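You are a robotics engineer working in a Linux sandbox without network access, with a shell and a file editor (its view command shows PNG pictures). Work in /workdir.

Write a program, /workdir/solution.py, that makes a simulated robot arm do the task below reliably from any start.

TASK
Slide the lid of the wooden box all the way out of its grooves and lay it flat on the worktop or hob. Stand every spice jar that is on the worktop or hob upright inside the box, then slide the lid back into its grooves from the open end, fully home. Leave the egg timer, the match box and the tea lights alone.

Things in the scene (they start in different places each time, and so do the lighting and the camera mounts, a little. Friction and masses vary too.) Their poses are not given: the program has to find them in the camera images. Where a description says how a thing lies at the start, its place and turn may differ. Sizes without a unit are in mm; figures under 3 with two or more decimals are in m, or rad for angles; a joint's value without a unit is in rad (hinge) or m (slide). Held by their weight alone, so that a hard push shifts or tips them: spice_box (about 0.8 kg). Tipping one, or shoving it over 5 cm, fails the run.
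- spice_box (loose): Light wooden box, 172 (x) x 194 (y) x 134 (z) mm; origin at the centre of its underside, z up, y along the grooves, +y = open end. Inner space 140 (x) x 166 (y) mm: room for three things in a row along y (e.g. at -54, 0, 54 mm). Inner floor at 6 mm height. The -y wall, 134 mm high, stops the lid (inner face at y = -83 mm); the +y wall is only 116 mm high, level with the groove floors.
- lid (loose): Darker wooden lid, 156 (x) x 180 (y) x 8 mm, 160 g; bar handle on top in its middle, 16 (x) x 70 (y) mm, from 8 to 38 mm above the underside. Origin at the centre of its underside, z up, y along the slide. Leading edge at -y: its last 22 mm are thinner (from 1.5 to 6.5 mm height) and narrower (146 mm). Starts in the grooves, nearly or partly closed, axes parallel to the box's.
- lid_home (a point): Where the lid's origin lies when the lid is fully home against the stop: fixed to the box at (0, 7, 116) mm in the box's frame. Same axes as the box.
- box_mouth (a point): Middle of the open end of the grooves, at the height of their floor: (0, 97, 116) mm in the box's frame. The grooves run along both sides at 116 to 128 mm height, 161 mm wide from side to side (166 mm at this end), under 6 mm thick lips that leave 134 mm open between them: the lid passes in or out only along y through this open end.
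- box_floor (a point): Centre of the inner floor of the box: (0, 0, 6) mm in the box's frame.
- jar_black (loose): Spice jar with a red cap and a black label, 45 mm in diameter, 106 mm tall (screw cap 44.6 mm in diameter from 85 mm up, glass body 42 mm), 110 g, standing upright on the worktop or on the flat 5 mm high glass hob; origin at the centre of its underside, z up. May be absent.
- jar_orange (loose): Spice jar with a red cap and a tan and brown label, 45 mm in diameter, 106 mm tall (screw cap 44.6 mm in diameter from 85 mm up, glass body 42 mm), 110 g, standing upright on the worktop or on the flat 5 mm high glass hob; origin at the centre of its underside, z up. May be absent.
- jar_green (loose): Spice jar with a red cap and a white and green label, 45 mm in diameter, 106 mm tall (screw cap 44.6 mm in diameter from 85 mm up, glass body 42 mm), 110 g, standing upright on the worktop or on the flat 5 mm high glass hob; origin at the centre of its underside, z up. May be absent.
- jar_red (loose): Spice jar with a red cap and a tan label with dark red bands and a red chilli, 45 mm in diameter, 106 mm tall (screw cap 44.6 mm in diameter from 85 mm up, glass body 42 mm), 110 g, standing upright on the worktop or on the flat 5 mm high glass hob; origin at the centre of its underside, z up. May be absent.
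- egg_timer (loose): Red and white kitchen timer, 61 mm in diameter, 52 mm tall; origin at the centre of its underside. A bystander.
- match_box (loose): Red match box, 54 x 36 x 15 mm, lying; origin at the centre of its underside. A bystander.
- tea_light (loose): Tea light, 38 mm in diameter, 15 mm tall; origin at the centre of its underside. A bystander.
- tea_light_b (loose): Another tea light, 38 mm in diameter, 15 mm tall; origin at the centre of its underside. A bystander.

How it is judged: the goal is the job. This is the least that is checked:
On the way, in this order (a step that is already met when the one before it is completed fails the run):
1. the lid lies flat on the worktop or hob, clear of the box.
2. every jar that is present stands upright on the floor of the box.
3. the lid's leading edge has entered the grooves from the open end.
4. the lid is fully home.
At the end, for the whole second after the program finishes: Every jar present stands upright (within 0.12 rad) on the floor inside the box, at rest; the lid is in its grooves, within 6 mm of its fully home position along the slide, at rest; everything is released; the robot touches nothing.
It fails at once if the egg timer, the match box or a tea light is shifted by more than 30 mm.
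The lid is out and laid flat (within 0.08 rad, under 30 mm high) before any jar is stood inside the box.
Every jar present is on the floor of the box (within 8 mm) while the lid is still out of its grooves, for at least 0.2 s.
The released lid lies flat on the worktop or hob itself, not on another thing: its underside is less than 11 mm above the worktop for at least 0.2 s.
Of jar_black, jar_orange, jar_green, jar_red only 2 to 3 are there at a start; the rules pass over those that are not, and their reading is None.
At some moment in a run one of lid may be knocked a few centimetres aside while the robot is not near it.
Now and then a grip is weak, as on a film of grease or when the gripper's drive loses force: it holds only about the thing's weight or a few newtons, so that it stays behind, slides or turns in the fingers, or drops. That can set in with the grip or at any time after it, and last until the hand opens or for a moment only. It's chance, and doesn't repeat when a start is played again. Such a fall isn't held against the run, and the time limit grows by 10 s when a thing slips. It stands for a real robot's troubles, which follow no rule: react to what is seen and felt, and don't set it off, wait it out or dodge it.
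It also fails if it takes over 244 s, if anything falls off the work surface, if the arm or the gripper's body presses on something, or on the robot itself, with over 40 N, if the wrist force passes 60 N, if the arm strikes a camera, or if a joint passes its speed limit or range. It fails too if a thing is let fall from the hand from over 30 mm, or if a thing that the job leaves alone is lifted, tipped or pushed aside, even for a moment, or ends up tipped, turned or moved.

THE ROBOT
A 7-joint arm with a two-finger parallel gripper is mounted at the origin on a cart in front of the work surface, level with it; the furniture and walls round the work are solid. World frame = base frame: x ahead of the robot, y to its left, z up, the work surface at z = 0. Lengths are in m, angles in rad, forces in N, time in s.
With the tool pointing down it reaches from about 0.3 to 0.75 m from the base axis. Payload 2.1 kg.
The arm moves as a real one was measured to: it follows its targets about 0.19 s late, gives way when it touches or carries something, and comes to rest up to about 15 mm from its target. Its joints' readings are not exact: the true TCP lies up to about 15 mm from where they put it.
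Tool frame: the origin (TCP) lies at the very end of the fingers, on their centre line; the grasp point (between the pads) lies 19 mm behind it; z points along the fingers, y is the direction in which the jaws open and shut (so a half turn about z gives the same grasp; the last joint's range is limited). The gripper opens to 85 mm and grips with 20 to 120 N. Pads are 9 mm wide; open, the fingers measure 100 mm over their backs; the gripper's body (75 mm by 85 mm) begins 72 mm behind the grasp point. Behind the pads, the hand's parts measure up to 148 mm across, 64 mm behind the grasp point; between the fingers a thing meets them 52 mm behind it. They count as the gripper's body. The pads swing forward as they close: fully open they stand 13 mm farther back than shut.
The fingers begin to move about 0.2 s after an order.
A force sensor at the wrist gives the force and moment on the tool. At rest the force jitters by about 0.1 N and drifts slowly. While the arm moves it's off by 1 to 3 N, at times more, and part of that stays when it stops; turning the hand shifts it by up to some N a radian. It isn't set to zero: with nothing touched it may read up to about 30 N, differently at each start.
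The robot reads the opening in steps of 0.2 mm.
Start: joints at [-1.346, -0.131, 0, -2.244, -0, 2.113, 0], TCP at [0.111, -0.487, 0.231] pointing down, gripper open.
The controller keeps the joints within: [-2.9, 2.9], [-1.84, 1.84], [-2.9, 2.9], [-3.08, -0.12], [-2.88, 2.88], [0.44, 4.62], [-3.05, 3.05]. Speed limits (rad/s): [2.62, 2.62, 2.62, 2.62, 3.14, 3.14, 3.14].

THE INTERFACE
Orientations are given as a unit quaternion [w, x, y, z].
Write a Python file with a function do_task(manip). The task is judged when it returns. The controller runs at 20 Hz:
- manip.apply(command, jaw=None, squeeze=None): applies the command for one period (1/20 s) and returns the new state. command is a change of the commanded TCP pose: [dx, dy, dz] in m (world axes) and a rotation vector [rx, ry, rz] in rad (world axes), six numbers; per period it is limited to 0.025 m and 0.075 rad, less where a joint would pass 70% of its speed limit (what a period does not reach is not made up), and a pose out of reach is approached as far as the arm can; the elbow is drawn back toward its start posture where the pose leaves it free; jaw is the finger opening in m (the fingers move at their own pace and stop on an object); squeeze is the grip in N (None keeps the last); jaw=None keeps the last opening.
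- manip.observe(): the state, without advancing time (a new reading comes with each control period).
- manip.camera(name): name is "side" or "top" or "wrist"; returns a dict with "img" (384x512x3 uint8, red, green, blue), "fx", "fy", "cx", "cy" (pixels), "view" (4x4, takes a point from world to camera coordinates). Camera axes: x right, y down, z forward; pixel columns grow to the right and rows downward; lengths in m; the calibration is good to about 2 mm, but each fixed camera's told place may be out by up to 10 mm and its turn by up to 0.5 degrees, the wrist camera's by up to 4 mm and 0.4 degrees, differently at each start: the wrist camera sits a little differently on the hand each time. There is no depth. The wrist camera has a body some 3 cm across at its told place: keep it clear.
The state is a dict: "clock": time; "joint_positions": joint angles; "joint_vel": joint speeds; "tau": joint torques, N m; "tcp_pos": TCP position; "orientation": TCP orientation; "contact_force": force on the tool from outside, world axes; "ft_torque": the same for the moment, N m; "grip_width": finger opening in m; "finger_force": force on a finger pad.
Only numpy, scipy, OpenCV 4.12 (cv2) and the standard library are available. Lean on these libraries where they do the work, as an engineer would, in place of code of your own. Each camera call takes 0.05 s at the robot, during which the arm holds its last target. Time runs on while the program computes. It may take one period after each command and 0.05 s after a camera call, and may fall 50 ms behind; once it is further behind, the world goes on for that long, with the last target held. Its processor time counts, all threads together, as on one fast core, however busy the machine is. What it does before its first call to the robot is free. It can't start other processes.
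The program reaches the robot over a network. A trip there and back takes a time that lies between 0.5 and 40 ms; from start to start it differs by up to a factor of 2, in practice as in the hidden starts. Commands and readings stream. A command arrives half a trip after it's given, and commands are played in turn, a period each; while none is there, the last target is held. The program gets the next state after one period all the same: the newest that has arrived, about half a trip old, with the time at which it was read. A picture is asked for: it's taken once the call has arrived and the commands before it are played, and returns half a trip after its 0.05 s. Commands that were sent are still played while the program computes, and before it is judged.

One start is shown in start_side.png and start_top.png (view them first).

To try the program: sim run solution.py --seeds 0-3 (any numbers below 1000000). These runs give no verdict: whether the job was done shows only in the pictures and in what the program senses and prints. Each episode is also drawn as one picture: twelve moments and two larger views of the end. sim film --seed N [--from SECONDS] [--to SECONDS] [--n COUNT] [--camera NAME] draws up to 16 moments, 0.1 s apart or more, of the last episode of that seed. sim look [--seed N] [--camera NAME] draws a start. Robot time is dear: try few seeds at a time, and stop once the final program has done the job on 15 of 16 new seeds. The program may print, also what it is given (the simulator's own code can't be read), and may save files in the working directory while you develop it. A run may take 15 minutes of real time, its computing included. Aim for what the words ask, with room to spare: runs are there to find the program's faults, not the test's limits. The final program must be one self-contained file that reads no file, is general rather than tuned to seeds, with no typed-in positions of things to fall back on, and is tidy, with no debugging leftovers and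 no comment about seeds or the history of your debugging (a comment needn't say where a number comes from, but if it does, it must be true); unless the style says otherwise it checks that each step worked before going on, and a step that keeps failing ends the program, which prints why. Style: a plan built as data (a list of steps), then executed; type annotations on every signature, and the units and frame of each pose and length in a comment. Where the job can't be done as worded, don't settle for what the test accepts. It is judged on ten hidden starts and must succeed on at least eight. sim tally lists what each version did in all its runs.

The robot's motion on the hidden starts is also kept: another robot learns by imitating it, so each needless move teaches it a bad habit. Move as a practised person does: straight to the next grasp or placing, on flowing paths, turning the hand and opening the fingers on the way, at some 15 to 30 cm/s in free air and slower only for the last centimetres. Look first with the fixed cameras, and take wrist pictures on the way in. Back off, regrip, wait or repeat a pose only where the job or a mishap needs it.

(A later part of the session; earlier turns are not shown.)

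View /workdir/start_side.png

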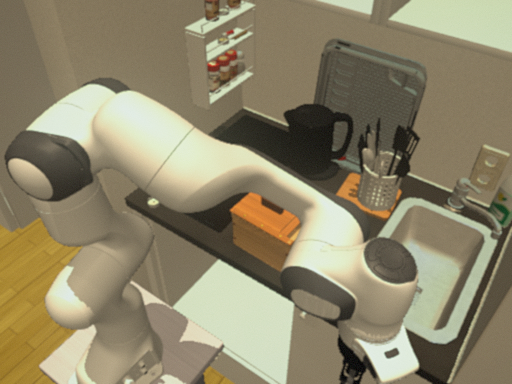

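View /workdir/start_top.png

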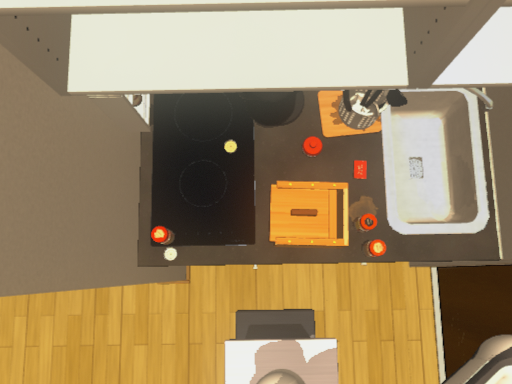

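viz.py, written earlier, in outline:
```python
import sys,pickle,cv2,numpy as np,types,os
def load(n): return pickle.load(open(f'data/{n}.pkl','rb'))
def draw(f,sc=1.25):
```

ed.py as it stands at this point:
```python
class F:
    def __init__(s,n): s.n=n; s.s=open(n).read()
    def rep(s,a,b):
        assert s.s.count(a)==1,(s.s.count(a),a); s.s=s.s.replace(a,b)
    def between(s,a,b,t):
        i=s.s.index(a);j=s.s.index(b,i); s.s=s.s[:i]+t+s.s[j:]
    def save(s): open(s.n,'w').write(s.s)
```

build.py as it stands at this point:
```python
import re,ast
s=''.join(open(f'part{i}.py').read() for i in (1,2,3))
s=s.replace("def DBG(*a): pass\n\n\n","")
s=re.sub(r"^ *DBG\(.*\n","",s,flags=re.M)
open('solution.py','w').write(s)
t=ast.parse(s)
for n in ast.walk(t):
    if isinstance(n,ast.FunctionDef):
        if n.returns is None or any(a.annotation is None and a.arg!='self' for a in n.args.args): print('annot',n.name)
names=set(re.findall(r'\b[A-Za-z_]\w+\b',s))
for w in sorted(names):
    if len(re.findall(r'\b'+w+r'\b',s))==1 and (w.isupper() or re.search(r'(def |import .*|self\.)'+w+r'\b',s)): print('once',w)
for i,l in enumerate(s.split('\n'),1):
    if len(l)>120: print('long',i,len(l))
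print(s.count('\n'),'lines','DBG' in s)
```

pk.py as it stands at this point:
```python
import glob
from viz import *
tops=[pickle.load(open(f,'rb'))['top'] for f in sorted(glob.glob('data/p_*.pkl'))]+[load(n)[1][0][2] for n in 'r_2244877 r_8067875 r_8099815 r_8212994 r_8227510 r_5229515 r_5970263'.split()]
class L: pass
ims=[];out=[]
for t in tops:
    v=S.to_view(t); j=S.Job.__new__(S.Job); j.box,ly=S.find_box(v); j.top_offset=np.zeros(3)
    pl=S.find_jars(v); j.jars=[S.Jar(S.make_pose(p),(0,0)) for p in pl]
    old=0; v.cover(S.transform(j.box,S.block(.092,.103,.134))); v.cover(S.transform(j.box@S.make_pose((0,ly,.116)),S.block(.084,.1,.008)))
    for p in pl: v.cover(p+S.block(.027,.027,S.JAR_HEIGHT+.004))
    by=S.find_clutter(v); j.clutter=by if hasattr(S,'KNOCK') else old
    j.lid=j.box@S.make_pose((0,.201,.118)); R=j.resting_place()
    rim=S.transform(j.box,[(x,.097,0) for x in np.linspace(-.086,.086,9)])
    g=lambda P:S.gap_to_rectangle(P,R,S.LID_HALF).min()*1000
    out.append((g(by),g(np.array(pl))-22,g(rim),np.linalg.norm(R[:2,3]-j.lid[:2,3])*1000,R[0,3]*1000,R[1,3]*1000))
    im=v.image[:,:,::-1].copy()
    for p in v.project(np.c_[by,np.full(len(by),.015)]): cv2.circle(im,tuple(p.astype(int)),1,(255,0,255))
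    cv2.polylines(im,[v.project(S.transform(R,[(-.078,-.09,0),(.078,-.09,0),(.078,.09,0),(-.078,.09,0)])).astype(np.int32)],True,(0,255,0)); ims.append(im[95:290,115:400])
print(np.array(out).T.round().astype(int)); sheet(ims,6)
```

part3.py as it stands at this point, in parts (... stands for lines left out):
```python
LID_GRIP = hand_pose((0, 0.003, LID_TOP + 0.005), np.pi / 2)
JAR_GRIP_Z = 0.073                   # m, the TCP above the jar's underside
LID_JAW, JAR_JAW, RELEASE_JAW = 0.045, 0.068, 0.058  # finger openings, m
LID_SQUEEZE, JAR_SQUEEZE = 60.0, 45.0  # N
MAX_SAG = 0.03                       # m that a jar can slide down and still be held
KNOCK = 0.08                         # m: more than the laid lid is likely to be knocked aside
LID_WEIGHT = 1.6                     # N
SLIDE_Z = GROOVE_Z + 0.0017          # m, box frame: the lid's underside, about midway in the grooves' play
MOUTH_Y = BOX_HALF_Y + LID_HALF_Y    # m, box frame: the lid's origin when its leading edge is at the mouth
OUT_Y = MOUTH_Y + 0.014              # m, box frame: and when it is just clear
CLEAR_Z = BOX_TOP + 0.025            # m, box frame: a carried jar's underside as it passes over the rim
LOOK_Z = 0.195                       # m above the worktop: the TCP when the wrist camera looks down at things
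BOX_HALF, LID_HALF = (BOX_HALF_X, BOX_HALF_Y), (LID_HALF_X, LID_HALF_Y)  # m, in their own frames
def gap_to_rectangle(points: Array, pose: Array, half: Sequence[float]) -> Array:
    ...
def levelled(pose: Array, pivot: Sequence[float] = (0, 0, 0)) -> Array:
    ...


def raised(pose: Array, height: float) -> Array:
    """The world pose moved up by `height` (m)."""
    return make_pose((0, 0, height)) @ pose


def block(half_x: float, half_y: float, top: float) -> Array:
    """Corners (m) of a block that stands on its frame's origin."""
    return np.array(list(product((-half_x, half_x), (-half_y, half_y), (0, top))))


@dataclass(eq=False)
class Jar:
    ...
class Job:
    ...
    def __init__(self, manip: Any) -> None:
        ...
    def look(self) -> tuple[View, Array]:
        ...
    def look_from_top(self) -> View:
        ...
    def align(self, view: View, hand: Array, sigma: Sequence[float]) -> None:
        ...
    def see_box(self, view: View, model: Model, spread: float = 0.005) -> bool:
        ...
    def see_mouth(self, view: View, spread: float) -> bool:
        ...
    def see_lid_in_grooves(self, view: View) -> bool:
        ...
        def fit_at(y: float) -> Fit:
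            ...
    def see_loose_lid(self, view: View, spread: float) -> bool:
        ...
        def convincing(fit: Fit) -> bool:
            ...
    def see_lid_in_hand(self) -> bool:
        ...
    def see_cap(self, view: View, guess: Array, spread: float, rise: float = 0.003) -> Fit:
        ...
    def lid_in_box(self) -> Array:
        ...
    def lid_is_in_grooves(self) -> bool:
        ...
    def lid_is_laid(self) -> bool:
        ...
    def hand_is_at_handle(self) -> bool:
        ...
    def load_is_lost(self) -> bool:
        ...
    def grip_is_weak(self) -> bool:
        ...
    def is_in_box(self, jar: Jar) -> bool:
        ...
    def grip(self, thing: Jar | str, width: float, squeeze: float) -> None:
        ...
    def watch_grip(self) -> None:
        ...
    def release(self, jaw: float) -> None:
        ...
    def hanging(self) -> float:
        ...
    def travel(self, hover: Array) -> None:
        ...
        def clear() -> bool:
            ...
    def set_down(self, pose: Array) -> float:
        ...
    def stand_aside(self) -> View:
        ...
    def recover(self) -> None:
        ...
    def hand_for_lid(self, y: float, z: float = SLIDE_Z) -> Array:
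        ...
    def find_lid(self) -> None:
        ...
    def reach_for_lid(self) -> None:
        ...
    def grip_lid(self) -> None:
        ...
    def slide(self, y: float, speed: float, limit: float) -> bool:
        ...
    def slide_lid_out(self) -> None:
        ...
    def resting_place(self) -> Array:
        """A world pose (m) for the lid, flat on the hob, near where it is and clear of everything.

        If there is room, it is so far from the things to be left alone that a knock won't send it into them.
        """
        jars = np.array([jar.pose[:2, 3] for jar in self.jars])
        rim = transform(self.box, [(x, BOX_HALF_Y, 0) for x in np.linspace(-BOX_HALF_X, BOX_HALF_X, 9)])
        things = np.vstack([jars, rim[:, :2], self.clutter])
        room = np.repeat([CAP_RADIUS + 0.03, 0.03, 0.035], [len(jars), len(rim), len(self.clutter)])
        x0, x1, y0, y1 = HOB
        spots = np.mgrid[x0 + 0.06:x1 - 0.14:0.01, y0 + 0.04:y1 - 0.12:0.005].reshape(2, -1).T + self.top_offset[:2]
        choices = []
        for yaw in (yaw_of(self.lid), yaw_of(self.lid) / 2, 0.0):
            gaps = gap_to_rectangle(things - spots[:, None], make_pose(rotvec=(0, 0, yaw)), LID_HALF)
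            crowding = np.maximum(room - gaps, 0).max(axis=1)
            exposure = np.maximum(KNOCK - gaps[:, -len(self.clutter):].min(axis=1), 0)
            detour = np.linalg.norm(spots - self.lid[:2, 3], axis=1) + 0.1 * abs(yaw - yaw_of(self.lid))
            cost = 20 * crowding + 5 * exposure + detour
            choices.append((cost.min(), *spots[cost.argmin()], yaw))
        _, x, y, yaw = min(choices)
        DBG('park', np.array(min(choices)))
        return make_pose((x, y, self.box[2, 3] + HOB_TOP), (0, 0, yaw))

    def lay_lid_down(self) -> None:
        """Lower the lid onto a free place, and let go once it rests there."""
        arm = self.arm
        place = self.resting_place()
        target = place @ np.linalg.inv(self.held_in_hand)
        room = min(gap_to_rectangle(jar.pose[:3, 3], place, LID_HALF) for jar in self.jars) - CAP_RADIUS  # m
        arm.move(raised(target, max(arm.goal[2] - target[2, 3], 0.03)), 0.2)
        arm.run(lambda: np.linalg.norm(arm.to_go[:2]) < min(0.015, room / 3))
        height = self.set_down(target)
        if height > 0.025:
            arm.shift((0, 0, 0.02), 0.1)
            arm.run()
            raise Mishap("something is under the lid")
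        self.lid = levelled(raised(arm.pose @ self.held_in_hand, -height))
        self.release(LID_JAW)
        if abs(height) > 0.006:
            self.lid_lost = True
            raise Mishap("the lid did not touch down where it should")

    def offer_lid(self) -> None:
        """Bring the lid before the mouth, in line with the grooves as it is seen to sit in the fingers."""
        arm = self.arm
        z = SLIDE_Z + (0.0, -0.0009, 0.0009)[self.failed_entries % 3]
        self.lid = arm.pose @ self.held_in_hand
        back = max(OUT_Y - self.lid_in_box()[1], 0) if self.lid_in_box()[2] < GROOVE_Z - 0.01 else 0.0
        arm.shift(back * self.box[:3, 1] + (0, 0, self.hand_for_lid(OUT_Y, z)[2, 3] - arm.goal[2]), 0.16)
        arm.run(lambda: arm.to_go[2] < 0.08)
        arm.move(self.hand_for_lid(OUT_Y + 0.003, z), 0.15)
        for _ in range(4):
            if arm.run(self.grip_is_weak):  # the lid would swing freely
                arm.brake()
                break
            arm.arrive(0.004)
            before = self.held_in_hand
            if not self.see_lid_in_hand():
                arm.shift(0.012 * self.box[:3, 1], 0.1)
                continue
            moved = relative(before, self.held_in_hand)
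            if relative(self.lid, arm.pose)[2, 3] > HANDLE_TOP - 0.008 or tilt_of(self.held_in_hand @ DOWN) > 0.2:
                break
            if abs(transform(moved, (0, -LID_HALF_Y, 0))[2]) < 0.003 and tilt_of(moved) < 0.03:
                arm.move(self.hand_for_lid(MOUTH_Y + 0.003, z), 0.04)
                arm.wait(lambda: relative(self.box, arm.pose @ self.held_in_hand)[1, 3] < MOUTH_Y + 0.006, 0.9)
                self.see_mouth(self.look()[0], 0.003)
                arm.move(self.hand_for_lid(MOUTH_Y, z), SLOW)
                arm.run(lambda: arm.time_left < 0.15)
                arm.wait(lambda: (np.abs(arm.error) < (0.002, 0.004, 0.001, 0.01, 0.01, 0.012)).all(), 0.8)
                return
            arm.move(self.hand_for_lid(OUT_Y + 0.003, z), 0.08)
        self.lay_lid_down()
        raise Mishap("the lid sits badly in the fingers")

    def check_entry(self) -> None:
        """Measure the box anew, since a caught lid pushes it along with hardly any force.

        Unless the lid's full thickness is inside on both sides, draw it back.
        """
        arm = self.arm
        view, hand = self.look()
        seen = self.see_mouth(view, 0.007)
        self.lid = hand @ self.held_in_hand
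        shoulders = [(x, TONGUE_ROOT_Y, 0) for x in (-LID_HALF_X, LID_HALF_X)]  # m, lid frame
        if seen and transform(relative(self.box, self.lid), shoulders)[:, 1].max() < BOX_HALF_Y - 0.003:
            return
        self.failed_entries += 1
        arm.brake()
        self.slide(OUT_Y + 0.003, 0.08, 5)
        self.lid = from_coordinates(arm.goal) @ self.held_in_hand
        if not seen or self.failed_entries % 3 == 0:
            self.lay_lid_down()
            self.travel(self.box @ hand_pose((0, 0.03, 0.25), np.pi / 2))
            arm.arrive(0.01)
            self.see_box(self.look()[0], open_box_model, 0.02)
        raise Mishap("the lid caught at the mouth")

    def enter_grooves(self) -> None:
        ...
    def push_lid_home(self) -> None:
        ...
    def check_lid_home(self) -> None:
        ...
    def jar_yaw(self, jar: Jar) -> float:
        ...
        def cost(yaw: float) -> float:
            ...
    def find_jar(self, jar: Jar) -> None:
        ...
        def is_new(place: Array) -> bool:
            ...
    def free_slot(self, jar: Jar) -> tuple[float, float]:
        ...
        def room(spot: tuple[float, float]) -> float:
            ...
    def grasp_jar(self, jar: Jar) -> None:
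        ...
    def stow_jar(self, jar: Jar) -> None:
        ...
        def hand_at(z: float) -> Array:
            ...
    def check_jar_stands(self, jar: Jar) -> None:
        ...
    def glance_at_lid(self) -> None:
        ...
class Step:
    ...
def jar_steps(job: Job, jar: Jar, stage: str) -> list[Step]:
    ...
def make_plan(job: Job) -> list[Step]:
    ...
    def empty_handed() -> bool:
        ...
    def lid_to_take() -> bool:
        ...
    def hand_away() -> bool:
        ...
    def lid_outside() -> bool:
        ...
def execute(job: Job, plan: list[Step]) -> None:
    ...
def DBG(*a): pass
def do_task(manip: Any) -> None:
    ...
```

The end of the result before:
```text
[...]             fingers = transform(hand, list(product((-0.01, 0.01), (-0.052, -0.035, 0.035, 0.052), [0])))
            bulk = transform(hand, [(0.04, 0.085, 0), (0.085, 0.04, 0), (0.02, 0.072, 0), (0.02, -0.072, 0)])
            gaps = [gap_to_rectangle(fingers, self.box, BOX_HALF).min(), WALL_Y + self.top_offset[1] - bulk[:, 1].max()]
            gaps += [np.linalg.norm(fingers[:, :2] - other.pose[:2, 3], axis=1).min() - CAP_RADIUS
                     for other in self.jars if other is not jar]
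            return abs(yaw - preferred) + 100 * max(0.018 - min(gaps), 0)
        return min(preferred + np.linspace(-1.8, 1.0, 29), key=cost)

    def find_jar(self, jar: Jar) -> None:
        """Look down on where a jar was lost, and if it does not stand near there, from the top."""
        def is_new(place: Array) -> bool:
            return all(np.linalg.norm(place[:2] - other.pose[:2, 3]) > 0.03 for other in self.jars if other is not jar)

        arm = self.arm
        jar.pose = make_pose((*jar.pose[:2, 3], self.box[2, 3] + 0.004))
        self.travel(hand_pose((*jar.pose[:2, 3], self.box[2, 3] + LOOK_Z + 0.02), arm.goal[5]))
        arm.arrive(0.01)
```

```bash
cd /workdir; sim film --seed 103 --from 5.5 --to 9.5 --n 12 --camera wrist; sim film --seed 103 --from 5.5 --to 12.9 --n 12 --camera side; python3 - <<'E'
from viz import *
log,pics,fits,marks=load('r_5970263')
for f in fits[:8]: print(f[0],f[1],f[7][:3,3]*1000,S.yaw_of(f[7])*1000,f[8][:3,3]*1000)
print([ (round(log[i][0]['clock'],1),m) for i,m in marks[:7]])
E
python3 viz.py r_5970263 l 5.6 7.5 2
```

```text
picture: /workdir/pics/part_4_103.png
picture: /workdir/pics/part_5_103.png
box 2.76 [526.3 -75.3   5.6] 106.23530686334635 [520.3 -46.9  -0. ]
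box 3.11 [526.9 -71.4   4.4] 86.08462659842391 [526.6 -72.2   5.2]
lid_in_hand 6.11 [507.7 129.  124.4] 88.10283144357109 [507.3 128.1 123.4]
box 11.82 [527.2 -71.1   4.6] 80.85796001879376 [526.2 -71.    4.3]
box 18.02 [525.1 -73.4   4.7] 79.5723377147231 [527.2 -71.1   4.6]
box 21.48 [528.1 -69.5   4.1] 83.96233099722389 [525.1 -73.3   4.7]
lid_in_hand 24.74 [513.  135.2 118. ] 83.4373510085835 [512.5 134.4 120.4]
mouth 25.24 [528.3 -66.9   4.6] 82.9794243921853 [528.  -69.5   4.1]
[(0.2, 'reach for the lid'), (3.9, 'grip the handle'), (4.4, 'slide the lid out'), (6.2, 'lay the lid down'), (7.8, 'grasp it'), (10.3, 'stand it in the box'), (13.5, 'check that it stands')]
5.66 [ 511   89  134   -2   -3 1658] e [ -1 -10  -2  -2  -3   3] F [-0.  -0.2  0.4] w 13.6 ff 59
5.76 [ 509  102  134   -1   -5 1657] e [ -2 -10  -2  -1  -5   2] F [-0.3  0.7  0.2] w 13.6 ff 59
5.86 [ 508  115  135    0   -8 1657] e [ -2 -10   0   0  -8   1] F [-0.2  0.8 -0.1] w 13.6 ff 59
5.96 [ 507  125  136    1  -11 1657] e [ -2  -6   1   1 -11   2] F [-0.2  1.1  0.3] w 13.6 ff 59
6.06 [ 507  131  137    2  -11 1658] e [ -2  -1   1   2 -11   3] F [-0.3  0.5  0.3] w 13.6 ff 59
6.21 [ 507  133  137    2   -9 1656] e [-2  3  3 -2 -9  0] F [0.4 0.  0.7] w 13.6 ff 59
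6.31 [ 507  129  133    1   -3 1651] e [-3  5  9 -9 -4 -7] F [ 0.5 -0.2  0.5] w 13.6 ff 59
6.41 [ 509  123  123    3    2 1645] e [ -2   0  15  -8   1 -12] F [ 0.7 -1.   0.7] w 13.6 ff 59
6.51 [ 509  121  107    8    6 1641] e [ -1  -1  17  -3   5 -16] F [1.5 0.1 0.3] w 13.6 ff 59
6.61 [ 509  122   89   10    9 1644] e [ -1  -1  17  -1   8 -13] F [-0.1 -0.3 -0.8] w 13.6 ff 59
6.71 [ 509  122   70   11   11 1650] e [-1 -1 16  0 10 -8] F [ 1.  -1.9 -0. ] w 13.6 ff 59
6.81 [ 509  122   52   11   12 1655] e [-2 -1 13  0 11 -3] F [-0.7 -0.9  0.2] w 13.6 ff 59
6.91 [ 508  122   37   12   16 1657] e [-3 -1  7  1 15  0] F [ 0.8 -1.  -1.7] w 13.6 ff 59
7.01 [ 507  122   29   12   17 1659] e [-3 -1  2  1 16  1] F [ 0.7 -0.8 -0.9] w 13.6 ff 59
7.11 [ 508  122   25   11   13 1659] e [-2 -1  1  0 12  1] F [ 0.1 -0.4  0.2] w 13.6 ff 59
7.21 [ 510  123   22   11    8 1660] e [-1  0  1  0  7  2] F [-0.2 -1.2  1.6] w 13.6 ff 59
7.31 [ 512  123   22   11    0 1660] e [ 1  0  4  0 -1  2] F [ 0.3 -1.   1.9] w 13.6 ff 59
7.41 [ 513  123   21   11   -4 1659] e [ 3  0  6  0 -5  1] F [-0.1 -1.   3.1] w 13.6 ff 59
```

View /workdir/pics/part_4_103.png

View /workdir/pics/part_5_103.png

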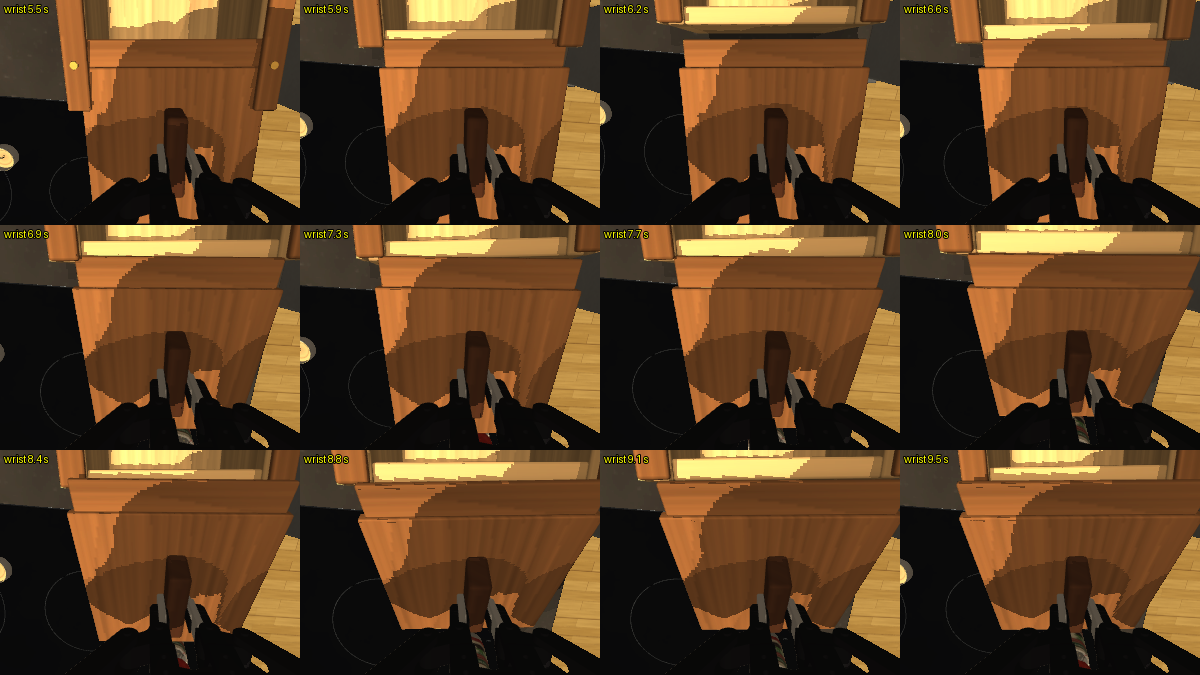

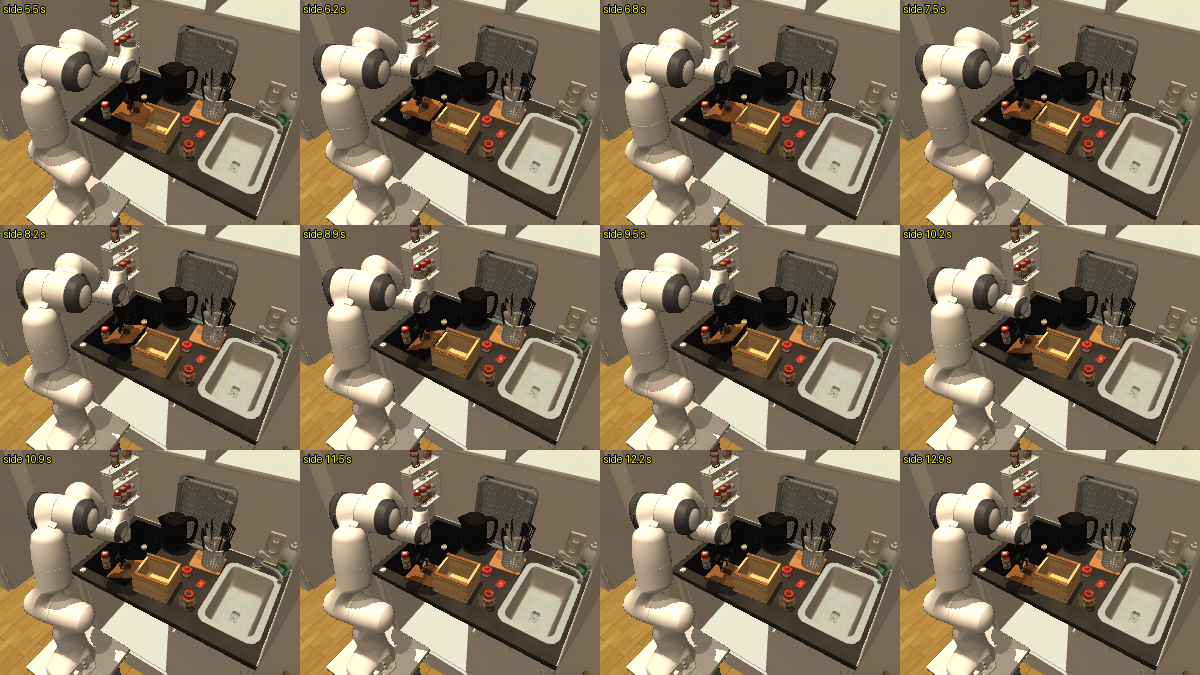

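```bash
cd /workdir; python3 - <<'E'
from ed import F
f=F('part3.py')
f.rep("CLEAR_Z = ","TURN_Y = MOUTH_Y + 0.042             # m, box frame: and when it has room to turn\nCLEAR_Z = ")
f.rep("[CAP_RADIUS + 0.03, 0.03, 0.035]","[CAP_RADIUS + 0.027, 0.033, 0.035]")
f.rep("[len(jars), len(rim), len(self.clutter)])\n","[len(jars), len(rim), len(self.clutter)])  # m\n")
f.between("        choices = []\n        for yaw in (yaw_of(self.lid)","        DBG('park'",'''
        def best_spot(yaw: float) -> tuple[float, ...]:
            """For that heading (rad): the cost, the shortfall of room (m), world x, y (m) and the heading."""
            gaps = gap_to_rectangle(things - spots[:, None], make_pose(rotvec=(0, 0, yaw)), LID_HALF)
            crowding = np.maximum(room - gaps, 0).max(axis=1)
            exposure = np.maximum(KNOCK - gaps[:, -len(self.clutter):].min(axis=1), 0)
            detour = np.linalg.norm(spots - self.lid[:2, 3], axis=1) + 0.1 * abs(yaw - yaw_of(self.lid))
            return min(zip(20 * crowding + 5 * exposure + detour, crowding, *spots.T)) + (yaw,)

        _, shortfall, x, y, yaw = min(map(best_spot, (yaw_of(self.lid), yaw_of(self.lid) / 2, 0.0)))
        if shortfall > 0.016:  # it is narrower than it is long
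            _, shortfall, x, y, yaw = best_spot(yaw_of(self.box) - np.pi / 2)
''')
f.rep("DBG('park', np.array(min(choices)))","DBG('park', np.array([shortfall, x, y, yaw]))")
f.rep('''        place = self.resting_place()
''','''        self.lid = from_coordinates(arm.goal) @ self.held_in_hand
        place = self.resting_place()
''')
f.rep('''        arm.move(raised(target, max(arm.goal[2] - target[2, 3], 0.03)), 0.2)
        arm.run(lambda: np.linalg.norm(arm.to_go[:2]) < min(0.015, room / 3))
''','''        if is_turned(self.lid, place):  # its corners swing over the box and the jars
            arm.shift((0, 0, BOX_TOP + 0.02 - self.lid_in_box()[2]), 0.16)
            arm.run(lambda: arm.to_go[2] < 0.018)
        arm.move(raised(target, max(arm.goal[2] - target[2, 3], 0.03)), 0.2)
        arm.run(lambda: np.linalg.norm(arm.to_go[:2]) + LID_HALF_Y * abs(arm.to_go[5]) < min(0.015, room / 3))
''')
f.rep('''def block(''','''def is_turned(pose: Array, other: Array) -> bool:
    """Whether the headings of two world poses differ by a good part of a quarter turn."""
    return abs(yaw_of(relative(pose, other))) > 0.4


def block(''')
f.rep('''        back = max(OUT_Y - self.lid_in_box()[1], 0) if self.lid_in_box()[2] < GROOVE_Z - 0.01 else 0.0
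''','''        crosswise = is_turned(self.lid, self.box)
        _, y, height = self.lid_in_box()
        back = max((TURN_Y if crosswise else OUT_Y) - y, 0) if height < GROOVE_Z - 0.01 else 0.0
''')
f.rep('''        arm.move(self.hand_for_lid(OUT_Y + 0.003, z), 0.15)
''','''        if crosswise:
            arm.move(self.hand_for_lid(TURN_Y, z))
            arm.run(lambda: abs(arm.to_go[5]) < 0.2 or self.grip_is_weak())
        arm.move(self.hand_for_lid(OUT_Y + 0.003, z), 0.15)
''')
f.save()
E
python3 build.py | tail -3; python3 pk.py; sim run dev.py --seeds 103 > out.txt; cut -c1-170 out.txt
```

```text
once do_task
once numpy
1419 lines False
[[112  83  85  83  83  93 101  93 108 122 100  82  78  81  80  82  88 103  82  80  81  79 100  84  80  94  82  80  77  72 105]
 [ 67  30 120 109  74  80 113  26  60  25 260  66  26  86  84  59  81  79 291  15  32  53  63  74  15 101  98  31  35  13  14]
 [ 43  33  35  50  37  34  50  32  40  28  37  35  35  36  35  33  35  51  37  24  35  35  37  34  24  53  37  42  33  23  21]
 [ 29  33  45  36  36  20  36  51  26   5  23  22  24  69  31  20  21  37  24  64  24  72  23  29  64  39  23  63  20  27  22]
 [535 535 505 485 555 545 525 535 495 485 515 545 565 545 515 555 485 505 565 525 545 535 495 515 525 495 535 565 525 545 525]
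 [110 150 120 110 110 135 110 120 110 125 110 120 155 130 150 150 130 110 155 150 120 150 110 110 150 110 145 155 135 145 150]]
seed 103: ran (41.42 s, 0.06 s of it while the program computed)
  peaks (forces smoothed over 0.04 s; joint_speed as a share of its limit): {'wrist_N': 6.08, 'joint_speed': 0.51}
  printed:
    0.11 == reach for the lid
    2.76    box [526.3 -75.3   5.6 -16.1   5.  106.3] d [  3.6 -28.9   5.6 -15.8   5.7  21.7] 0.95 155
    3.11    box [526.9 -71.4   4.4  -2.2  -3.   86.1] d [ 0.4  0.7 -0.8 -2.3 -2.9  1.5] 0.94 120
    3.86 == grip the handle
    4.36 == slide the lid out
    6.11    lid_in_hand [506.9 129.1 124.4  -4.5 -10.8  84.3] d [-0.1  0.9  1.4 -5.6  0.1 -2.9] 0.83 77 [ -2.4 201.  120.1  -5.  -10.6  -0.3]
    6.11 == lay the lid down
    6.11    park [   12.9   530.9   125.8 -1486.2]
    9.16    touch 1.1
    9.51 == grasp it
    12.77 == stand it in the box
    14.37    box [527.1 -70.7   4.5  -0.2   0.1  84.6] d [ 1.   0.3  0.1 -0.2  0.1  0.1] 0.79 136
    15.72    touch 0.3
    15.97 == check that it stands
    16.62 == grasp it
    19.27 == stand it in the box
    20.57    box [525.  -73.    4.5  -1.7  -0.1  84.2] d [-2.3 -2.1  0.1 -1.8 -0.  -0.4] 0.77 117
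    22.12    touch -1.4
    22.38 == check that it stands
    23.02 == glance at it
    23.08 == reach for the lid
    24.33    box [529.2 -70.5   7.3  -1.9  -0.9  86.8] d [ 4.4  1.9  2.7 -1.9 -0.8  2.6] 0.87 95
    25.98 == grip the handle
    26.48 == bring the lid to the mouth
    28.74    lid_in_hand [514.4 129.8 122.5 -14.7  -3.2  86.5] d [ -0.   -5.3  -1.2 -13.6   0.1   0.7] 0.89 85 [  2.7 200.6 115.3 -14.8  -2.5  -0.3]
    28.74    lid_in_hand [514.3 129.8 122.7 -11.8  -2.8  87.9] d [ -0.1  -5.3  -1.  -10.7   0.3   2.1] 0.86 83 [  2.6 200.6 115.4 -11.9  -2.2   1.1]
    29.29    lid_in_hand [507.8 137.4 122.6 -16.5   6.  102.4] d [ -0.   -5.3  -1.2 -15.3   0.    0.4] 0.89 85 [ -3.3 208.8 115.4 -16.2   6.7  15.6]
    29.99    mouth [528.3 -66.6   5.    0.   -0.   86.1] d [-0.5  3.8 -2.2  0.  -0.  -0.8] 0.77 48
    30.79 == enter the grooves
    31.75    mouth [528.4 -70.1   4.3   0.   -0.   77.3] d [-0.1 -3.5 -0.7  0.  -0.  -8.7] 0.88 112
    closing the box, enter the grooves: the lid caught at the mouth
    32.3 == bring the lid to the mouth
    32.65    lid_in_hand [510.1 134.8 121.9   7.   -1.6  82.5] d [ 0.  -0.   0.   1.1  0.  -0. ] 0.86 83 [ -2.4 205.7 117.6   6.9  -1.9   5.2]
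    33.3    mouth [528.2 -68.2   4.4   0.   -0.   73.6] d [-0.   1.9  0.1 -0.   0.  -3.8] 0.8 41
    33.45 == enter the grooves
    34.35    mouth [528.4 -72.9   4.4   0.   -0.   66.2] d [-0.2 -4.7 -0.   0.   0.  -7.3] 0.86 99
    closing the box, enter the grooves: the lid caught at the mouth
    34.9 == bring the lid to the mouth
    35.26    lid_in_hand [514.4 131.9 122.2   1.5  -5.3  72. ] d [ 0.  -0.  -0.1 -0.9  0.  -0.6] 0.88 84 [ -0.4 205.3 117.8   1.4  -5.4   5.8]
    35.81    mouth [528.3 -70.8   4.7   0.    0.   62. ] d [ 0.   2.   0.3 -0.   0.  -4.3] 0.81 43
    35.96 == enter the grooves
    36.96    mouth [528.4 -73.2   4.2   0.   -0.   65.7] d [-0.1 -2.3 -0.5 -0.  -0.   3.7] 0.89 115
    36.96 == push the lid home
    38.81    stop [ -1.1   2.3 117.7]
    39.16 == check that it is home
    40.06    box [526.4 -81.4   4.2   0.1  -0.7  61.8] d [-2.5 -8.1 -0.1  0.  -0.7 -3.9] 0.94 172
    Done: 2 jars stand in the box and the lid is home.
    END 40.0083 r_8686486
seed 103 drawn, picture: /workdir/pics/film_99_103.png
1 run
```

```bash
cd /workdir; python3 viz.py r_8686486 f 24 37; python3 viz.py r_8686486 l 26.4 34.5 2; sim film --seed 103 --from 6 --to 13 --n 12 --camera side
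```

View /workdir/pics/v.png

View /workdir/pics/part_6_103.png

```text
26.43 [540 125  23 -10 -48  68] e [ 1  0  1 -1 -3  0] F [0.  0.3 0.4] w 13.4 ff 59
26.53 [540 125  23 -11 -48  69] e [ 1  0  0 -1 -3  1] F [-0.4  0.1  3. ] w 13.4 ff 60
26.63 [540 125  23 -12 -48  69] e [ 1 -1 -3 -2 -4  1] F [-0.4 -0.3  0.9] w 13.4 ff 60
26.73 [540 127  25 -11 -50  71] e [  2  -3 -12  -2  -6   3] F [-0.4  0.2 -1.7] w 13.4 ff 59
26.83 [541 129  33 -13 -51  73] e [  3  -5 -20  -3  -6   5] F [-0.2 -0.3 -1.3] w 13.4 ff 59
26.93 [542 133  46 -15 -52  73] e [  4  -5 -22  -5  -8   5] F [ 0.4  0.1 -1.2] w 13.4 ff 59
27.03 [542 138  62 -16 -53  76] e [  5  -5 -21  -7 -10 -12] F [ 0.5  0.2 -1.3] w 13.4 ff 59
27.13 [542 143  80 -19 -54  98] e [  7  -5 -19 -10 -12 -50] F [0.8 0.2 0. ] w 13.4 ff 60
27.23 [541 148  98 -19 -52 164] e [  7  -5 -16 -11 -13 -86] F [-0.4 -1.5 -0.4] w 13.4 ff 60
27.33 [538 152 115 -17 -49 267] e [   7   -5  -13  -10  -13 -107] F [ 0.8 -0.2 -0.4] w 13.4 ff 60
27.43 [535 156 128 -15 -47 386] e [   7   -4   -8   -8  -14 -113] F [-0.3  0.1 -0.2] w 13.4 ff 60
27.53 [533 158 136 -13 -44 510] e [   6   -2   -2   -7  -15 -114] F [-1.   0.2  0.2] w 13.4 ff 60
27.63 [530 158 138 -12 -39 634] e [   6   -1    0   -6  -13 -115] F [-1.   0.5 -0.7] w 13.4 ff 60
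27.73 [528 159 137 -10 -33 760] e [   6   -1   -1   -5  -11 -114] F [-0.1 -0.3 -2.3] w 13.4 ff 60
27.83 [527 159 136  -8 -29 886] e [   6    0   -2   -4  -10 -113] F [-0.6  0.3 -0.4] w 13.4 ff 60
27.93 [ 525  160  135   -6  -24 1012] e [   6    0   -3   -3   -9 -111] F [-1.  -0.8 -1.2] w 13.4 ff 60
28.03 [ 523  160  135   -5  -20 1139] e [   6    1   -3   -2   -9 -110] F [-0.7 -0.9 -1.8] w 13.4 ff 60
28.13 [ 520  160  135   -3  -16 1265] e [   6    1   -3   -1   -8 -109] F [-0.6 -0.6  0.3] w 13.4 ff 60
28.23 [ 518  160  135   -2  -13 1391] e [   6    1   -3   -1   -9 -105] F [-0.7 -0.1 -0.2] w 13.4 ff 59
28.33 [ 516  160  135   -1  -10 1508] e [  6   3  -2   0  -8 -83] F [-0.3 -0.7 -1. ] w 13.4 ff 59
28.43 [ 514  157  136    0   -6 1596] e [  4  10  -2   1  -6 -47] F [-0.4  1.2 -1.9] w 13.4 ff 59
28.53 [ 514  148  136    0   -3 1642] e [  3  11  -2   0  -3 -15] F [ 0.1 -0.9 -0.4] w 13.4 ff 59
28.63 [ 514  139  136   -1   -3 1654] e [ 3  4 -2 -1 -3 -4] F [-0.  -1.7 -0.8] w 13.4 ff 60
28.79 [ 513  135  137   -1   -3 1661] e [ 2  0 -1 -1 -3  4] F [-0.7 -0.5 -0.4] w 13.4 ff 60
28.89 [ 512  136  137   -1   -2 1663] e [ 1 -6 -1 -1 -2  6] F [-0.2 -1.8 -0.6] w 13.4 ff 60
28.99 [ 510  140  137   -1    1 1670] e [ 0 -6 -1 -1  1 12] F [-1.  -0.2 -0.5] w 13.4 ff 59
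29.09 [ 508  142  137   -1    5 1674] e [-2 -4 -1 -1  5 17] F [-0.6 -0.2 -0.7] w 13.4 ff 59
29.19 [ 507  143  137   -1    7 1674] e [-3 -3 -1 -1  7 16] F [-0.9 -0.7 -0.7] w 13.4 ff 59
29.34 [ 507  145  137   -1    6 1670] e [-3 -1 -1 -2  6 12] F [-1.1 -0.6 -0.7] w 13.4 ff 59
29.44 [ 507  146  137   -1    6 1668] e [-3  3 -1 -3  5 10] F [-1.1  0.  -0.6] w 13.4 ff 59
29.54 [ 508  144  137    1    6 1661] e [-3  5 -1 -4  6  4] F [-0.8 -0.1 -0.2] w 13.4 ff 59
29.64 [ 509  140  137    3    7 1653] e [-2  5 -1 -5  6 -5] F [-0.9 -0.8 -1. ] w 13.4 ff 59
29.74 [ 510  136  138    6    6 1648] e [-1  4 -1 -5  5 -9] F [-0.2 -0.6 -0.2] w 13.4 ff 59
29.84 [ 512  132  140    9    4 1647] e [  0   4   1  -5   3 -10] F [-0.9 -0.9  0.1] w 13.4 ff 59
29.94 [ 513  128  141   12    2 1648] e [ 1  2  2 -3  1 -9] F [-0.8 -1.3 -0.2] w 13.4 ff 59
30.09 [ 513  126  142   14    2 1650] e [ 1  1  3 -1  1 -7] F [-1.  -0.2 -0.5] w 13.4 ff 59
30.19 [ 512  126  141   14    4 1651] e [ 0  0  3 -2  3 -5] F [-1.  -0.2 -1. ] w 13.4 ff 59
30.29 [ 511  126  139   13    7 1653] e [-1  0  2 -2  6 -3] F [-1.  -0.6 -0.9] w 13.4 ff 59
30.39 [ 510  126  139   13    9 1655] e [-2 -1  2 -2  8 -2] F [-0.9 -0.6 -0.6] w 13.4 ff 59
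30.49 [ 509  125  138   13   10 1656] e [-2 -1  1 -2  9 -1] F [-0.8 -0.7 -0.6] w 13.4 ff 59
30.59 [ 509  125  138   13   11 1656] e [-3 -1  1 -2  9  0] F [-0.9 -0.5 -0.6] w 13.4 ff 59
30.69 [ 509  125  138   13   10 1656] e [-3 -1  1 -2  8  0] F [-0.7 -0.6 -0.9] w 13.4 ff 59
30.79 [ 510  125  138   14    8 1656] e [-2 -1  1 -1  6  0] F [-0.7 -0.5 -0.6] w 13.4 ff 59
30.89 [ 510  125  138   14    5 1656] e [-2  0  1 -1  4  0] F [ 0.2  0.2 -0.1] w 13.4 ff 59
30.99 [ 511  123  137   15    4 1657] e [-1  2  1 -1  2  0] F [-0.4  0.4 -0.2] w 13.4 ff 59
31.09 [ 512  120  137   15    3 1657] e [-1  3  0  0  1  1] F [-0.6  0.3  0.5] w 13.4 ff 59
31.19 [ 512  116  137   15    2 1657] e [0 4 0 0 1 1] F [-0.4  0.4  0.4] w 13.4 ff 59
31.29 [ 513  112  136   15    2 1657] e [ 0  4 -1  0  1  1] F [0.5 0.4 0. ] w 13.4 ff 59
31.39 [ 514  108  136   15    2 1657] e [ 0  5 -1  0  1  1] F [-0.   0.9 -0.4] w 13.4 ff 59
31.49 [ 514  104  136   15    3 1657] e [ 0  5 -1  0  1  1] F [0.  0.7 0.2] w 13.4 ff 59
31.59 [ 515  101  136   17    2 1659] e [ 0  6 -1  2  1  3] F [0.1 1.6 0.2] w 13.4 ff 60
31.69 [ 515   98  137   18    1 1659] e [ 0 -3  1  1 -1  0] F [-0.3 -0.7  0.5] w 13.4 ff 60
31.85 [ 515   97  137   18    1 1659] e [ 1 -5  1  1 -1  0] F [-0.  -0.4  0. ] w 13.4 ff 60
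31.95 [ 515  101  137   19    1 1663] e [ 1 -8  1  1 -1  4] F [0.1 0.2 0.2] w 13.4 ff 60
32.05 [ 513  108  137   19    1 1667] e [ 0 -9  1  2 -1  8] F [ 0.  -0.2 -0.1] w 13.4 ff 60
32.15 [ 511  118  137   20    1 1668] e [-2 -7  1  2 -1  9] F [-0.7 -0.2 -0.2] w 13.4 ff 60
32.25 [ 509  127  137   20    1 1669] e [-3 -6  1  3 -1  9] F [-0.4  0.8 -0.7] w 13.4 ff 60
32.35 [ 508  135  137   21    0 1668] e [-3 -4  1  3 -2  9] F [-0.2  0.4 -0.3] w 13.4 ff 60
32.45 [ 508  140  137   21   -1 1665] e [-4 -1  1  5 -2 12] F [-0.1  0.8  0.1] w 13.4 ff 60
32.55 [ 509  141  136   21    0 1657] e [-3  1  1  6 -2  9] F [-0.2 -0.6 -0.1] w 13.4 ff 60
32.70 [ 511  141  136   21    0 1649] e [-2  2  0  6 -1  1] F [-0.1 -0.1 -0.1] w 13.4 ff 60
32.80 [ 512  141  135   21    0 1648] e [-1  5  0  6 -1  0] F [-0.1  0.8 -0.2] w 13.4 ff 60
32.90 [ 512  139  135   21    1 1643] e [-1  7 -1  6  0 -4] F [ 0.1  0.2 -0.9] w 13.4 ff 60
33.00 [ 513  136  135   20    0 1637] e [  0   8  -1   6  -1 -10] F [0.1 0.1 0.2] w 13.4 ff 60
33.10 [ 514  132  135   19    0 1635] e [  1   6  -1   4  -1 -13] F [-0.1 -0.2  0.3] w 13.4 ff 60
33.20 [ 515  129  135   18    0 1634] e [  1   3  -1   3  -1 -14] F [-0.3  0.   0.3] w 13.4 ff 59
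33.35 [ 515  128  135   16   -1 1638] e [ 2  2 -1  2 -2 -9] F [-0.1  0.3  0.1] w 13.4 ff 59
33.45 [ 515  127  135   16   -1 1640] e [ 1  2 -1  2 -2 -6] F [-0.2  0.3  0.1] w 13.4 ff 59
33.55 [ 515  126  135   15   -1 1640] e [ 1  2 -1  1 -2 -4] F [-0.   0.1 -0.1] w 13.4 ff 59
33.65 [ 516  124  135   15   -1 1642] e [ 2  4 -1  1 -2 -2] F [-0.1  0.1 -0.1] w 13.4 ff 59
33.75 [ 517  120  135   15   -1 1643] e [ 2  4 -1  0 -2 -1] F [ 0.2 -0.6 -0.1] w 13.4 ff 59
33.85 [ 518  115  135   14   -1 1643] e [ 3  4 -1  0 -2  0] F [-0.   0.4  0.3] w 13.4 ff 59
33.95 [ 519  110  135   14    0 1644] e [ 3  3 -1  0 -1  0] F [0.2 0.1 0. ] w 13.4 ff 60
34.05 [ 519  105  135   13    0 1644] e [ 3  3 -1 -1 -1  0] F [ 0.7 -0.2 -0. ] w 13.4 ff 60
34.15 [ 519  101  135   13    1 1645] e [ 2  3 -1 -1  0  1] F [1.1 2.1 0.6] w 13.4 ff 60
34.25 [ 518   98  135   13    0 1648] e [ 0 -1  0  0  0  2] F [0.1 2.1 0.7] w 13.4 ff 60
34.40 [ 518   97  136   13   -1 1649] e [ 0 -3  1  0 -1  2] F [0.1 0.2 0.6] w 13.4 ff 60
34.50 [ 518   98  136   13   -1 1650] e [ 0 -7  1  0 -1  3] F [ 0.2 -0.9  0.1] w 13.4 ff 60
picture: /workdir/pics/part_6_103.png
```

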